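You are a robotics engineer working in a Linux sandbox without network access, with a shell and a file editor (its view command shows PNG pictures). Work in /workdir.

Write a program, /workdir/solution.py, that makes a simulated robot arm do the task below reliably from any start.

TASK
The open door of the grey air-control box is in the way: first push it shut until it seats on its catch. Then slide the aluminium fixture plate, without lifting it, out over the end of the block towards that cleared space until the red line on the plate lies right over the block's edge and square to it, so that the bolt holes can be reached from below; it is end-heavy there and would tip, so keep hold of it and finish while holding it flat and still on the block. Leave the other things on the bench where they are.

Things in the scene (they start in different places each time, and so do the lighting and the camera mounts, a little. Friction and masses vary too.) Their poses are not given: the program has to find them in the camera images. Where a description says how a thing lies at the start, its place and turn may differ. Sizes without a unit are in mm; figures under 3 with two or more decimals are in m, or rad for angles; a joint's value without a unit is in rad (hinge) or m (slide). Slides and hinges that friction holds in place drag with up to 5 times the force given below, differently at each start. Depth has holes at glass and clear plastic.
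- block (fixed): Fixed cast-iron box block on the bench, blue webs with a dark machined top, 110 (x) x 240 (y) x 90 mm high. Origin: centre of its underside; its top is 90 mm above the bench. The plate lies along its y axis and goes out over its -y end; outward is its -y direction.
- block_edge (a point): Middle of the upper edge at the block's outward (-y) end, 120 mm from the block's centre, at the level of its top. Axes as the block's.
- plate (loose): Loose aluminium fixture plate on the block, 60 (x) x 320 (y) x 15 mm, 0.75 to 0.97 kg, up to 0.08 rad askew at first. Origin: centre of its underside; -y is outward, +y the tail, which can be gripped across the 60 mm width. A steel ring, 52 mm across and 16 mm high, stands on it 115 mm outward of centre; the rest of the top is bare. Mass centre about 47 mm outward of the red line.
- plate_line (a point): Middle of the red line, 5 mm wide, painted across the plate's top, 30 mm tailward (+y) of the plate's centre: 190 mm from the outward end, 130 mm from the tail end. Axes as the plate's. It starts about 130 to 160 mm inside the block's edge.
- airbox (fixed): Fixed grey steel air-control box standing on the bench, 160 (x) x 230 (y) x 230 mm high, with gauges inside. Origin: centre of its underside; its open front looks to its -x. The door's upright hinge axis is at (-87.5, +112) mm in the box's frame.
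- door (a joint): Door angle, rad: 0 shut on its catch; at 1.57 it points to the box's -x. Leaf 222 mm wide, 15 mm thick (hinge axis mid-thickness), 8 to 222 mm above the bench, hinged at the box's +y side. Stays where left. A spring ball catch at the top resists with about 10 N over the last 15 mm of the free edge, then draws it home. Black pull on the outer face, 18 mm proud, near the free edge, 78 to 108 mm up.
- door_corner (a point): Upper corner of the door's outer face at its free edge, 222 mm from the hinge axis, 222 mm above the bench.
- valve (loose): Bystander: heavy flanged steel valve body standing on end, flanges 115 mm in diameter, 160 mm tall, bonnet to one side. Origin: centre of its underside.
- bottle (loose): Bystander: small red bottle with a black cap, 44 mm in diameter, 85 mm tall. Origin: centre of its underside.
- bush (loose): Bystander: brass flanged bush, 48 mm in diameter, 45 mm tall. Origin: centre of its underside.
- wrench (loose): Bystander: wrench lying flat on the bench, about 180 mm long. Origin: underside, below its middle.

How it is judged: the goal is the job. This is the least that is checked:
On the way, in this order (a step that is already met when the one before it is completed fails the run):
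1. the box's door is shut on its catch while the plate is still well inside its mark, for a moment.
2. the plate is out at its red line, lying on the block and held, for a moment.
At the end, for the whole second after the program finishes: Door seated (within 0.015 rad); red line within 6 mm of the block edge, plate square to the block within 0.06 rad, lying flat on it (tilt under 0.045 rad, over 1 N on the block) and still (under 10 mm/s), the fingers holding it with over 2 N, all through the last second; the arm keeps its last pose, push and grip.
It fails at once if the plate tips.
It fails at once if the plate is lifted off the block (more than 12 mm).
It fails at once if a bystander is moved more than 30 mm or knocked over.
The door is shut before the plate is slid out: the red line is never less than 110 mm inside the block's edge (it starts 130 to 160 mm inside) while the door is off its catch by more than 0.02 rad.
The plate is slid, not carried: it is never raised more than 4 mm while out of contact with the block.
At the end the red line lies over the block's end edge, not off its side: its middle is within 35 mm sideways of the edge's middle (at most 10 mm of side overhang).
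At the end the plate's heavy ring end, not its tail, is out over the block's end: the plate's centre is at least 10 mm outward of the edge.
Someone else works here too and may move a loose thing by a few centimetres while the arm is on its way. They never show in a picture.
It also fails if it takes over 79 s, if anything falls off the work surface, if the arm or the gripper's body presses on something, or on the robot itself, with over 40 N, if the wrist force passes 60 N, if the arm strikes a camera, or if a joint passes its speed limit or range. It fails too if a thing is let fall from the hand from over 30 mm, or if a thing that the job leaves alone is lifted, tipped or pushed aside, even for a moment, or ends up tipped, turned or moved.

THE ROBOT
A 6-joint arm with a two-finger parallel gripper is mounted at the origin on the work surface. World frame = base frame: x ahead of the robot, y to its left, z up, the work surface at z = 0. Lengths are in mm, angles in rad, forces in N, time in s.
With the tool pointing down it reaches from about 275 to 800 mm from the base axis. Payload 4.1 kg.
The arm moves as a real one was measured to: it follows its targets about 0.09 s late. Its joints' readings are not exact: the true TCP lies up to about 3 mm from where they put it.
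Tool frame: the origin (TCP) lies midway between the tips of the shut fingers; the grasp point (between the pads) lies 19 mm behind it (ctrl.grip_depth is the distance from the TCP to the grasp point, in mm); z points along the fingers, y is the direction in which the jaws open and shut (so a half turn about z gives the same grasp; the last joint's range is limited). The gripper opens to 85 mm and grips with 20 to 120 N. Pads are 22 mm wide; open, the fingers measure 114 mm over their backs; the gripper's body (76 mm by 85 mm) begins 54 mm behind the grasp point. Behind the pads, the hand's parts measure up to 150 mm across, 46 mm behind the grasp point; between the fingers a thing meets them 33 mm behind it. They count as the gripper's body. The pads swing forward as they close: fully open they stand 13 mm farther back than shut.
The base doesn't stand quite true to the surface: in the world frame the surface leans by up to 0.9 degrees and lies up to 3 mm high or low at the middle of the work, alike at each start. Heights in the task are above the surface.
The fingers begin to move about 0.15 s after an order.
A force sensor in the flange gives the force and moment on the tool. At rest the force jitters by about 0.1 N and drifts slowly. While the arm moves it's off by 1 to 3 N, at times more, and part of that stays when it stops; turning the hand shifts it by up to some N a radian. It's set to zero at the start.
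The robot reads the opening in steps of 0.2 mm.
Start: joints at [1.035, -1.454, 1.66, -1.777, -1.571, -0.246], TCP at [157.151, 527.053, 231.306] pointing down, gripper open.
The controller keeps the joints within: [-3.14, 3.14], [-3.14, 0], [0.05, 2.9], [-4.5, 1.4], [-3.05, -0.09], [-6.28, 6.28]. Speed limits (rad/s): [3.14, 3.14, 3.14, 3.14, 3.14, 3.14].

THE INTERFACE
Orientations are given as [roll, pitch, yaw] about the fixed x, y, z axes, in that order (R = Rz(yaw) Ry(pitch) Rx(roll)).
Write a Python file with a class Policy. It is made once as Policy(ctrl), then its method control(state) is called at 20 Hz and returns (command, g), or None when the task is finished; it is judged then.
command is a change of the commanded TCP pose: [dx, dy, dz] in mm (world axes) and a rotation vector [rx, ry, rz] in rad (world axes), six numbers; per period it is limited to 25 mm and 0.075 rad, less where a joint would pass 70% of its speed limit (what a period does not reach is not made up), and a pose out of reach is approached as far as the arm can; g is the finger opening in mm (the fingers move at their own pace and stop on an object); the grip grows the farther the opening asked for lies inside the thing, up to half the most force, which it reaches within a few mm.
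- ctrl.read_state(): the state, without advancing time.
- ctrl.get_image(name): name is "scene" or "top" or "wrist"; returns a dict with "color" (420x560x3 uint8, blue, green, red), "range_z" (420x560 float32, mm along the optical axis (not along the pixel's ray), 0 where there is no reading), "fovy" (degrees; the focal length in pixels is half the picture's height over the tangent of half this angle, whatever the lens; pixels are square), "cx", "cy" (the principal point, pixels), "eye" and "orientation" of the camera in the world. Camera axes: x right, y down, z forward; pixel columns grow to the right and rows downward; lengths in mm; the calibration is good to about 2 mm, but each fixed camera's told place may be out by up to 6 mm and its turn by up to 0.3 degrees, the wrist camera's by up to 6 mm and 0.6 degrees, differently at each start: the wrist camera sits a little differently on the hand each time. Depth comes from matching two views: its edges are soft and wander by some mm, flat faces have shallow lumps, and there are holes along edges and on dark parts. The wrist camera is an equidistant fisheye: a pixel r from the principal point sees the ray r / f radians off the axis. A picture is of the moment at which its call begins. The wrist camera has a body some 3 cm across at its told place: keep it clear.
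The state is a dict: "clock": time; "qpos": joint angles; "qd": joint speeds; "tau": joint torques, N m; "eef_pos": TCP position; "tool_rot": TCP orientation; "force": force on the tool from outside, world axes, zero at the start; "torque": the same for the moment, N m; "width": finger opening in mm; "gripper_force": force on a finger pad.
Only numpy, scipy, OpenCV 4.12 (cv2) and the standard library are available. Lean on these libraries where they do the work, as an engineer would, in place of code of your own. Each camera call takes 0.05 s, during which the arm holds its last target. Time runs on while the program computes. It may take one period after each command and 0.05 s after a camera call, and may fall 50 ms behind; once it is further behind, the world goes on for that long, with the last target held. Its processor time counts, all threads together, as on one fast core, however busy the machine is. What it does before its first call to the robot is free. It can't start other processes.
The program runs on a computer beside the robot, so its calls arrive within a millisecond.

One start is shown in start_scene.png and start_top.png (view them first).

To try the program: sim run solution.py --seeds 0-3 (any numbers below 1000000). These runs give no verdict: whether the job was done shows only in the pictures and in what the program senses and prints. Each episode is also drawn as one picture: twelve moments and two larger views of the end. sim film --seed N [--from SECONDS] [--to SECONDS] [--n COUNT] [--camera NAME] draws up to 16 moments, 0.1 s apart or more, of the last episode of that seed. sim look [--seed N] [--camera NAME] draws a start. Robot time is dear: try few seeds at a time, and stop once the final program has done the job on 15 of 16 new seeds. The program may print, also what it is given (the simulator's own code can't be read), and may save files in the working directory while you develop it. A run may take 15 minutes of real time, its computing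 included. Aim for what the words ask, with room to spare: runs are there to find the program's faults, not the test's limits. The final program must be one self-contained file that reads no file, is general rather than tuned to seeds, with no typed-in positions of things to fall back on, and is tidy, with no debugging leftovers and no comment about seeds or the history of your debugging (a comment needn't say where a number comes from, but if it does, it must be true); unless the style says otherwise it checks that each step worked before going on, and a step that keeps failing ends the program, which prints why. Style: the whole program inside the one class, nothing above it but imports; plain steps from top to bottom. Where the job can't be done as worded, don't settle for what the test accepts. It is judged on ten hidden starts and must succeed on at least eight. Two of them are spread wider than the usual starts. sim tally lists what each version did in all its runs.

View /workdir/start_scene.png

View /workdir/start_top.png

```bash
cd /workdir; ls -la; sim --help; sim run --help; sim look --help; sim film --help; nproc; python3 -V
```

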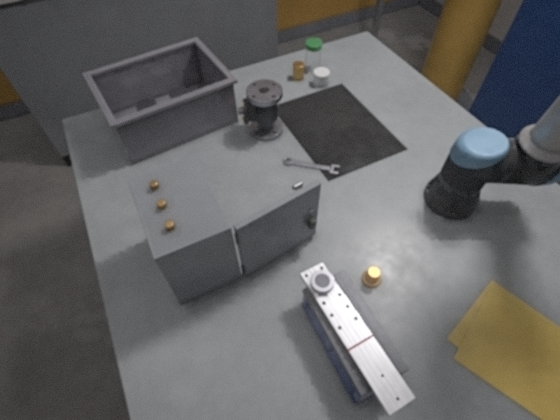

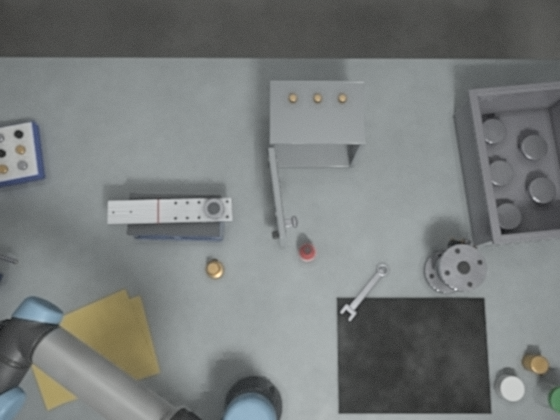

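```text
total 588
drwxr-xr-x  3 agent agent   4096 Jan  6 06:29 .
drwxr-xr-x 23 root  root    4096 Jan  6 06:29 ..
drwxr-xr-x  2 agent agent   4096 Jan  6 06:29 pics
-rw-r--r--  1 agent agent 307063 Jan  1  1970 start_scene.png
-rw-r--r--  1 agent agent 281338 Jan  1  1970 start_top.png
usage: sim [-h] {run,look,film,tally} ...

positional arguments:
  {run,look,film,tally}

options:
  -h, --help            show this help message and exit
usage: sim run [-h] [--seeds SEEDS] [--film] program

positional arguments:
  program

options:
  -h, --help     show this help message and exit
  --seeds SEEDS
  --film
usage: sim look [-h] [--seed SEED] [--camera CAMERA]

options:
  -h, --help       show this help message and exit
  --seed SEED
  --camera CAMERA
usage: sim film [-h] [--seed SEED] [--from START] [--to STOP] [--n N]
                [--camera CAMERA]

options:
  -h, --help       show this help message and exit
  --seed SEED
  --from START
  --to STOP
  --n N
  --camera CAMERA
4
Python 3.13.15
```

```bash
cd /workdir; mkdir -p data; cat > cap.py <<'E'
import numpy as np, pickle, time, os
class Policy:
    def __init__(s, ctrl):
        s.c=ctrl
        d={n:ctrl.get_image(n) for n in ("scene","top","wrist")}
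        d['top2']=ctrl.get_image('top')
        d['state']=ctrl.read_state()
        k=len(os.listdir('/workdir/data'))
        pickle.dump(d,open(f'/workdir/data/s{k}.pkl','wb'))
        print(k,d['state'],ctrl.grip_depth,[a for a in dir(ctrl) if a[0]!='_'])
        for n in ("scene","top","wrist"): print(n,{a:b for a,b in d[n].items() if a not in('color','range_z')})
    def control(s,st): return None
E
sim run cap.py --seeds 0-11; ls data pics; python3 -c "import matplotlib" 
```

```text
seed 0: ran (1.5 s)
  peaks (forces smoothed over 0.04 s; joint_speed as a share of its limit): {'wrist_N': 0.02, 'joint_speed': 0.0}
  printed:
    1 {'clock': 0.2, 'qpos': array([ 1.034916, -1.453524,  1.659996, -1.777308, -1.570812, -0.246108]), 'qd': array([-0.00095059,  0.00019601,  0.00130521, -0.0014505 ,  0.00134338,
           -0.00019461]), 'tau': array([-2.43567041e-01, -2.77012457e+01, -2.27016659e+01, -2.52035448e+00,
           -1.23979538e-02,  6.18474214e-04]), 'eef_pos': array([157.14677972, 527.05551475, 231.32166396]), 'tool_rot': array([ 3.14156779e+00, -3.46592912e-05,  1.28102400e+00]), 'force': array([-0.27336031, -0.06773025, -0.28208016]), 'torque': array([-0.00453748, -0.00370583,  0.00431936]), 'gripper_force': 0.0, 'width': 85.34} 18.700000000000003 ['MotionError', 'get_image', 'grip_depth', 'read_state']
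    scene {'fovy': 59.22993155274594, 'cx': 281.42836046984615, 'cy': 209.6833785549186, 'eye': array([730.73357033, 388.2065011 , 882.98799069]), 'orientation': array([-2.53309149, -0.01277608,  2.66468228])}
    top {'fovy': 41.80765551051718, 'cx': 284.89354976413904, 'cy': 207.33655455036364, 'eye': array([ 245.53332151,  -77.44347167, 1485.94478831]), 'orientation': array([-2.95471836, -0.00381905, -1.57806666])}
    wrist {'fovy': 65.70646984690485, 'cx': 275.088936125924, 'cy': 207.30594766234006, 'eye': array([154.50704873, 601.44433681, 373.24323505]), 'orientation': array([ 2.86020077e+00,  7.89363366e-04, -2.88302990e-01])}
seed 1: ran (1.5 s)
  peaks (forces smoothed over 0.04 s; joint_speed as a share of its limit): {'wrist_N': 0.02, 'joint_speed': 0.0}
  printed:
    2 {'clock': 0.2, 'qpos': array([ 1.034904, -1.453488,  1.659996, -1.777308, -1.5708  , -0.246108]), 'qd': array([-6.47100210e-04, -1.01454907e-03,  1.97503419e-05, -1.44680136e-04,
           -1.96759447e-04, -1.19227998e-03]), 'tau': array([-2.38859516e-01, -2.76982236e+01, -2.26997263e+01, -2.52423546e+00,
           -1.70504503e-02,  8.27419338e-03]), 'eef_pos': array([157.1515392 , 527.05741864, 231.30246107]), 'tool_rot': array([ 3.14158820e+00, -2.66761705e-06,  1.28101200e+00]), 'force': array([-0.09399162, -0.08637087, -0.18152575]), 'torque': array([ 0.00075665, -0.01346504,  0.00440181]), 'gripper_force': 0.0, 'width': 85.34} 18.700000000000003 ['MotionError', 'get_image', 'grip_depth', 'read_state']
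    scene {'fovy': 59.22993155274594, 'cx': 281.42836046984615, 'cy': 209.6833785549186, 'eye': array([733.24341779, 366.68887119, 844.65194406]), 'orientation': array([-2.53725986, -0.00927382,  2.62984746])}
    top {'fovy': 41.80765551051718, 'cx': 284.89354976413904, 'cy': 207.33655455036364, 'eye': array([ 228.18336842,  -66.81375951, 1507.10432984]), 'orientation': array([-2.94812208,  0.006281  , -1.60913336])}
    wrist {'fovy': 65.70646984690485, 'cx': 275.088936125924, 'cy': 207.30594766234006, 'eye': array([154.50333529, 601.44578061, 373.24032643]), 'orientation': array([ 2.86020077e+00,  7.89363366e-04, -2.88302990e-01])}
seed 2: ran (1.5 s)
  peaks (forces smoothed over 0.04 s; joint_speed as a share of its limit): {'wrist_N': 0.02, 'joint_speed': 0.0}
  printed:
    3 {'clock': 0.2, 'qpos': array([ 1.034916, -1.453488,  1.660008, -1.777272, -1.570788, -0.246108]), 'qd': array([-0.00020402, -0.00046375,  0.00126298, -0.00110567,  0.0005197 ,
           -0.00045683]), 'tau': array([-2.42808601e-01, -2.77006452e+01, -2.27042273e+01, -2.53038213e+00,
           -9.29007459e-03,  6.43344388e-03]), 'eef_pos': array([157.13520038, 527.04886658, 231.2930573 ]), 'tool_rot': array([-3.14157378e+00,  4.09624728e-05,  1.28102400e+00]), 'force': array([-0.14705735, -0.19208847, -0.27528094]), 'torque': array([-0.00148328,  0.00283017,  0.00070183]), 'gripper_force': 0.0, 'width': 85.34} 18.700000000000003 ['MotionError', 'get_image', 'grip_depth', 'read_state']
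    scene {'fovy': 59.22993155274594, 'cx': 281.42836046984615, 'cy': 209.6833785549186, 'eye': array([749.93609049, 394.32466983, 868.59826157]), 'orientation': array([-2.51079423,  0.01001207,  2.64469984])}
    top {'fovy': 41.80765551051718, 'cx': 284.89354976413904, 'cy': 207.33655455036364, 'eye': array([ 239.65153502,  -49.84425168, 1512.28315272]), 'orientation': array([-2.95151882, -0.02647212, -1.55625113])}
    wrist {'fovy': 65.70646984690485, 'cx': 275.088936125924, 'cy': 207.30594766234006, 'eye': array([154.49830117, 601.44898964, 373.23642687]), 'orientation': array([ 2.86020077e+00,  7.89363366e-04, -2.88302990e-01])}
seed 3: ran (1.5 s)
  peaks (forces smoothed over 0.04 s; joint_speed as a share of its limit): {'wrist_N': 0.02, 'joint_speed': 0.0}
  printed:
    0 {'clock': 0.2, 'qpos': array([ 1.034892, -1.4535  ,  1.659996, -1.777308, -1.570812, -0.246084]), 'qd': array([-0.00039424, -0.00139142, -0.00088212, -0.00033597, -0.00057143,
           -0.00062816]), 'tau': array([-2.41696473e-01, -2.77090642e+01, -2.27024222e+01, -2.52434609e+00,
           -1.71205366e-02,  3.40357448e-03]), 'eef_pos': array([157.1602662 , 527.05315279, 231.30886206]), 'tool_rot': array([ 3.14157363e+00, -1.13829162e-05,  1.28097600e+00]), 'force': array([ 0.0348669 , -0.18488245,  0.06214982]), 'torque': array([-0.01663792, -0.00865386, -0.00670709]), 'gripper_force': 0.0, 'width': 85.34} 18.700000000000003 ['MotionError', 'get_image', 'grip_depth', 'read_state']
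    scene {'fovy': 59.22993155274594, 'cx': 281.42836046984615, 'cy': 209.6833785549186, 'eye': array([749.16952336, 378.88745299, 869.92066252]), 'orientation': array([-2.52429779e+00,  2.93286113e-04,  2.64373623e+00])}
    top {'fovy': 41.80765551051718, 'cx': 284.89354976413904, 'cy': 207.33655455036364, 'eye': array([ 252.68779599,  -66.64010773, 1513.14261576]), 'orientation': array([-2.97714942e+00,  1.58327315e-03, -1.54772200e+00])}
    wrist {'fovy': 65.70646984690485, 'cx': 275.088936125924, 'cy': 207.30594766234006, 'eye': array([154.50483704, 601.44686252, 373.24147294]), 'orientation': array([ 2.86020077e+00,  7.89363366e-04, -2.88302990e-01])}
seed 4: ran (1.5 s)
  peaks (forces smoothed over 0.04 s; joint_speed as a share of its limit): {'wrist_N': 0.02, 'joint_speed': 0.0}
  printed:
    5 {'clock': 0.2, 'qpos': array([ 1.034904, -1.453512,  1.66002 , -1.777284, -1.5708  , -0.246084]), 'qd': array([ 0.00150493, -0.00210448,  0.00175278, -0.00029333, -0.00017537,
           -0.00077905]), 'tau': array([-2.39625359e-01, -2.77142816e+01, -2.26956062e+01, -2.52614861e+00,
           -8.39921227e-03,  2.28036658e-04]), 'eef_pos': array([157.14301637, 527.04306703, 231.30125481]), 'tool_rot': array([-3.14159126e+00,  2.06092477e-05,  1.28098800e+00]), 'force': array([ 0.16657825,  0.01231821, -0.21957593]), 'torque': array([ 0.00219052, -0.00903409,  0.01895227]), 'gripper_force': 0.0, 'width': 85.34} 18.700000000000003 ['MotionError', 'get_image', 'grip_depth', 'read_state']
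    scene {'fovy': 59.22993155274594, 'cx': 281.42836046984615, 'cy': 209.6833785549186, 'eye': array([746.73801732, 403.96929392, 869.51105946]), 'orientation': array([-2.50858554e+00, -1.30937485e-03,  2.60791467e+00])}
    top {'fovy': 41.80765551051718, 'cx': 284.89354976413904, 'cy': 207.33655455036364, 'eye': array([ 229.26459539,  -79.90744852, 1510.52076178]), 'orientation': array([-2.94698825, -0.00561676, -1.49005671])}
    wrist {'fovy': 65.70646984690485, 'cx': 275.088936125924, 'cy': 207.30594766234006, 'eye': array([154.50322453, 601.44472679, 373.24025814]), 'orientation': array([ 2.86020077e+00,  7.89363366e-04, -2.88302990e-01])}
seed 5: ran (1.5 s)
  peaks (forces smoothed over 0.04 s; joint_speed as a share of its limit): {'wrist_N': 0.02, 'joint_speed': 0.0}
  printed:
    4 {'clock': 0.2, 'qpos': array([ 1.034928, -1.4535  ,  1.659984, -1.777296, -1.570824, -0.246084]), 'qd': array([ 3.18073885e-04, -2.12007731e-04, -2.80823074e-04, -3.88873011e-04,
            1.84136484e-05,  4.94627399e-04]), 'tau': array([-2.42127266e-01, -2.77004000e+01, -2.27036313e+01, -2.51310068e+00,
           -8.77929771e-03, -1.17577700e-02]), 'eef_pos': array([157.14460553, 527.05796433, 231.31346621]), 'tool_rot': array([ 3.14156200e+00, -8.45962245e-06,  1.28101200e+00]), 'force': array([-0.09277483, -0.10691928,  0.19934798]), 'torque': array([ 0.00200613, -0.01322102,  0.00013131]), 'gripper_force': 0.0, 'width': 85.34} 18.700000000000003 ['MotionError', 'get_image', 'grip_depth', 'read_state']
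    scene {'fovy': 59.22993155274594, 'cx': 281.42836046984615, 'cy': 209.6833785549186, 'eye': array([736.96074235, 375.96338448, 868.84835165]), 'orientation': array([-2.52629509, -0.02040418,  2.70352102])}
    top {'fovy': 41.80765551051718, 'cx': 284.89354976413904, 'cy': 207.33655455036364, 'eye': array([ 238.07018274,  -54.99500831, 1498.06067122]), 'orientation': array([-2.95781812, -0.01609837, -1.58670541])}
    wrist {'fovy': 65.70646984690485, 'cx': 275.088936125924, 'cy': 207.30594766234006, 'eye': array([154.50077402, 601.44840112, 373.2383207 ]), 'orientation': array([ 2.86020077e+00,  7.89363366e-04, -2.88302990e-01])}
seed 6: ran (1.5 s)
  peaks (forces smoothed over 0.04 s; joint_speed as a share of its limit): {'wrist_N': 0.02, 'joint_speed': 0.0}
  printed:
    6 {'clock': 0.2, 'qpos': array([ 1.034904, -1.453476,  1.659984, -1.777308, -1.5708  , -0.246108]), 'qd': array([ 2.81499154e-04, -5.13701345e-04, -7.64213520e-05,  9.77190551e-04,
            8.52088107e-04,  3.18201776e-04]), 'tau': array([-2.31133567e-01, -2.76998253e+01, -2.27025916e+01, -2.52159360e+00,
           -1.16913524e-02,  1.16043814e-03]), 'eef_pos': array([157.15412541, 527.06177354, 231.30186414]), 'tool_rot': array([ 3.14158820e+00, -2.66761705e-06,  1.28101200e+00]), 'force': array([ 0.1125702 , -0.11744636, -0.23591702]), 'torque': array([-0.01023791,  0.00886946, -0.00690674]), 'gripper_force': 0.0, 'width': 85.34} 18.700000000000003 ['MotionError', 'get_image', 'grip_depth', 'read_state']
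    scene {'fovy': 59.22993155274594, 'cx': 281.42836046984615, 'cy': 209.6833785549186, 'eye': array([732.34092798, 382.38774057, 875.53275527]), 'orientation': array([-2.54060096, -0.00496624,  2.64836341])}
    top {'fovy': 41.80765551051718, 'cx': 284.89354976413904, 'cy': 207.33655455036364, 'eye': array([ 265.25412939,  -80.98646655, 1500.33903781]), 'orientation': array([-2.9680789 , -0.00660331, -1.55816497])}
    wrist {'fovy': 65.70646984690485, 'cx': 275.088936125924, 'cy': 207.30594766234006, 'eye': array([154.50403618, 601.44618714, 373.2408621 ]), 'orientation': array([ 2.86020077e+00,  7.89363366e-04, -2.88302990e-01])}
seed 7: ran (1.5 s)
  peaks (forces smoothed over 0.04 s; joint_speed as a share of its limit): {'wrist_N': 0.02, 'joint_speed': 0.0}
  printed:
    7 {'clock': 0.2, 'qpos': array([ 1.034904, -1.4535  ,  1.66002 , -1.777308, -1.570812, -0.246096]), 'qd': array([-0.00071996,  0.00099404,  0.00039812,  0.00122201,  0.00049641,
           -0.00080648]), 'tau': array([-2.39480258e-01, -2.76974177e+01, -2.26992363e+01, -2.52554558e+00,
           -1.93362844e-02, -6.06989837e-03]), 'eef_pos': array([157.14960616, 527.04773831, 231.29725393]), 'tool_rot': array([3.14157948e+00, 1.18942137e-05, 1.28100000e+00]), 'force': array([-0.04468888, -0.30551571,  0.11583543]), 'torque': array([ 0.01661932, -0.00213381, -0.00267483]), 'gripper_force': 0.0, 'width': 85.34} 18.700000000000003 ['MotionError', 'get_image', 'grip_depth', 'read_state']
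    scene {'fovy': 59.22993155274594, 'cx': 281.42836046984615, 'cy': 209.6833785549186, 'eye': array([724.69428005, 370.91971535, 844.04252475]), 'orientation': array([-2.51669127,  0.00782416,  2.66100945])}
    top {'fovy': 41.80765551051718, 'cx': 284.89354976413904, 'cy': 207.33655455036364, 'eye': array([ 224.86166431,  -76.28405614, 1491.17028428]), 'orientation': array([-2.94334176, -0.00857533, -1.46952321])}
    wrist {'fovy': 65.70646984690485, 'cx': 275.088936125924, 'cy': 207.30594766234006, 'eye': array([154.50124673, 601.44717739, 373.23869844]), 'orientation': array([ 2.86020077e+00,  7.89363366e-04, -2.88302990e-01])}
seed 8: ran (1.5 s)
  peaks (forces smoothed over 0.04 s; joint_speed as a share of its limit): {'wrist_N': 0.02, 'joint_speed': 0.0}
  printed:
    9 {'clock': 0.2, 'qpos': array([ 1.034904, -1.453524,  1.659984, -1.777284, -1.570824, -0.246108]), 'qd': array([ 3.42727758e-04,  3.70564490e-04, -5.80762797e-05, -8.97420441e-04,
           -1.97558561e-03, -8.79955163e-04]), 'tau': array([-2.41112338e-01, -2.77049551e+01, -2.26953410e+01, -2.52161515e+00,
           -7.95030005e-03, -1.88695844e-03]), 'eef_pos': array([157.15474246, 527.04996205, 231.32506801]), 'tool_rot': array([ 3.14155907e+00, -2.00973024e-05,  1.28101200e+00]), 'force': array([ 0.1288659 , -0.20249698,  0.0321215 ]), 'torque': array([ 0.00718564, -0.00080746, -0.00643213]), 'gripper_force': 0.0, 'width': 85.34} 18.700000000000003 ['MotionError', 'get_image', 'grip_depth', 'read_state']
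    scene {'fovy': 59.22993155274594, 'cx': 281.42836046984615, 'cy': 209.6833785549186, 'eye': array([763.74825651, 387.31663503, 843.38517349]), 'orientation': array([-2.4694776 ,  0.00766941,  2.59662656])}
    top {'fovy': 41.80765551051718, 'cx': 284.89354976413904, 'cy': 207.33655455036364, 'eye': array([ 260.10479181,  -58.36137935, 1502.72083612]), 'orientation': array([-2.96892202, -0.02802639, -1.54795272])}
    wrist {'fovy': 65.70646984690485, 'cx': 275.088936125924, 'cy': 207.30594766234006, 'eye': array([154.49832853, 601.45061825, 373.23643226]), 'orientation': array([ 2.86020077e+00,  7.89363366e-04, -2.88302990e-01])}
seed 9: ran (1.5 s)
  peaks (forces smoothed over 0.04 s; joint_speed as a share of its limit): {'wrist_N': 0.02, 'joint_speed': 0.0}
  printed:
    8 {'clock': 0.2, 'qpos': array([ 1.03488 , -1.4535  ,  1.659984, -1.777272, -1.5708  , -0.246108]), 'qd': array([-0.0009128 , -0.00015006,  0.00108474, -0.00229376,  0.00076961,
            0.00105725]), 'tau': array([-2.39395837e-01, -2.76962939e+01, -2.27012462e+01, -2.52086794e+00,
           -8.61735444e-03, -5.58855871e-03]), 'eef_pos': array([157.16091192, 527.04812966, 231.31106608]), 'tool_rot': array([3.14159112e+00, 8.97079868e-06, 1.28098800e+00]), 'force': array([-0.03945752, -0.08556874,  0.06560867]), 'torque': array([-0.00480825, -0.01314041,  0.00782438]), 'gripper_force': 0.0, 'width': 85.34} 18.700000000000003 ['MotionError', 'get_image', 'grip_depth', 'read_state']
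    scene {'fovy': 59.22993155274594, 'cx': 281.42836046984615, 'cy': 209.6833785549186, 'eye': array([738.07707476, 395.16070836, 855.63131884]), 'orientation': array([-2.50995233, -0.00687596,  2.6795308 ])}
    top {'fovy': 41.80765551051718, 'cx': 284.89354976413904, 'cy': 207.33655455036364, 'eye': array([ 238.58370988,  -67.49676417, 1511.72141341]), 'orientation': array([-2.94722125e+00,  1.51439362e-03, -1.61494550e+00])}
    wrist {'fovy': 65.70646984690485, 'cx': 275.088936125924, 'cy': 207.30594766234006, 'eye': array([154.49898515, 601.4422322 , 373.23705379]), 'orientation': array([ 2.86020077e+00,  7.89363366e-04, -2.88302990e-01])}
seed 10: ran (1.5 s)
  peaks (forces smoothed over 0.04 s; joint_speed as a share of its limit): {'wrist_N': 0.02, 'joint_speed': 0.0}
  printed:
    11 {'clock': 0.2, 'qpos': array([ 1.034892, -1.4535  ,  1.660008, -1.777296, -1.570812, -0.24612 ]), 'qd': array([ 0.00012607, -0.00071454,  0.00152438,  0.0012037 ,  0.00022307,
           -0.00087437]), 'tau': array([-2.31712624e-01, -2.77018194e+01, -2.26987043e+01, -2.52881301e+00,
           -9.32410264e-03,  4.92285791e-03]), 'eef_pos': array([157.15642324, 527.0466818 , 231.30185798]), 'tool_rot': array([3.14157948e+00, 1.18945298e-05, 1.28101200e+00]), 'force': array([ 0.07207037, -0.0695727 , -0.11052019]), 'torque': array([-0.00501772,  0.00501343, -0.00029617]), 'gripper_force': 0.0, 'width': 85.34} 18.700000000000003 ['MotionError', 'get_image', 'grip_depth', 'read_state']
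    scene {'fovy': 59.22993155274594, 'cx': 281.42836046984615, 'cy': 209.6833785549186, 'eye': array([733.77292639, 393.06950523, 867.06718765]), 'orientation': array([-2.53939814, -0.00395758,  2.69476607])}
    top {'fovy': 41.80765551051718, 'cx': 284.89354976413904, 'cy': 207.33655455036364, 'eye': array([ 265.06522518,  -76.50371525, 1517.14197775]), 'orientation': array([-2.98840119, -0.01150223, -1.54667572])}
    wrist {'fovy': 65.70646984690485, 'cx': 275.088936125924, 'cy': 207.30594766234006, 'eye': array([154.50458414, 601.44391156, 373.24132455]), 'orientation': array([ 2.86020077e+00,  7.89363366e-04, -2.88302990e-01])}
seed 11: ran (1.5 s)
  peaks (forces smoothed over 0.04 s; joint_speed as a share of its limit): {'wrist_N': 0.02, 'joint_speed': 0.0}
  printed:
    10 {'clock': 0.2, 'qpos': array([ 1.03488 , -1.453524,  1.660032, -1.777284, -1.5708  , -0.24612 ]), 'qd': array([ 0.00066209, -0.00057292,  0.00176741,  0.00124791,  0.00119982,
            0.00041858]), 'tau': array([-2.41094150e-01, -2.77074754e+01, -2.26968198e+01, -2.52843547e+00,
           -6.83663159e-03, -5.39634413e-03]), 'eef_pos': array([157.15307903, 527.03494059, 231.30185156]), 'tool_rot': array([-3.14159126e+00,  2.06091977e-05,  1.28100000e+00]), 'force': array([-0.06935425, -0.10567032,  0.4187797 ]), 'torque': array([ 0.00275755, -0.01578928, -0.00284866]), 'gripper_force': 0.0, 'width': 85.34} 18.700000000000003 ['MotionError', 'get_image', 'grip_depth', 'read_state']
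    scene {'fovy': 59.22993155274594, 'cx': 281.42836046984615, 'cy': 209.6833785549186, 'eye': array([725.35944311, 404.58488643, 868.01661492]), 'orientation': array([-2.51024274, -0.00835309,  2.66614508])}
    top {'fovy': 41.80765551051718, 'cx': 284.89354976413904, 'cy': 207.33655455036364, 'eye': array([ 235.22290341,  -74.92789925, 1517.62915035]), 'orientation': array([-2.95609271,  0.00999055, -1.57677869])}
    wrist {'fovy': 65.70646984690485, 'cx': 275.088936125924, 'cy': 207.30594766234006, 'eye': array([154.49619034, 601.44902905, 373.23482688]), 'orientation': array([ 2.86020077e+00,  7.89363366e-04, -2.88302990e-01])}
12 run
data:
s0.pkl
s1.pkl
s10.pkl
s11.pkl
s2.pkl
s3.pkl
s4.pkl
s5.pkl
s6.pkl
s7.pkl
s8.pkl
s9.pkl

pics:
Traceback (most recent call last):
  File "<string>", line 1, in <module>
    import matplotlib
ModuleNotFoundError: No module named 'matplotlib'
```

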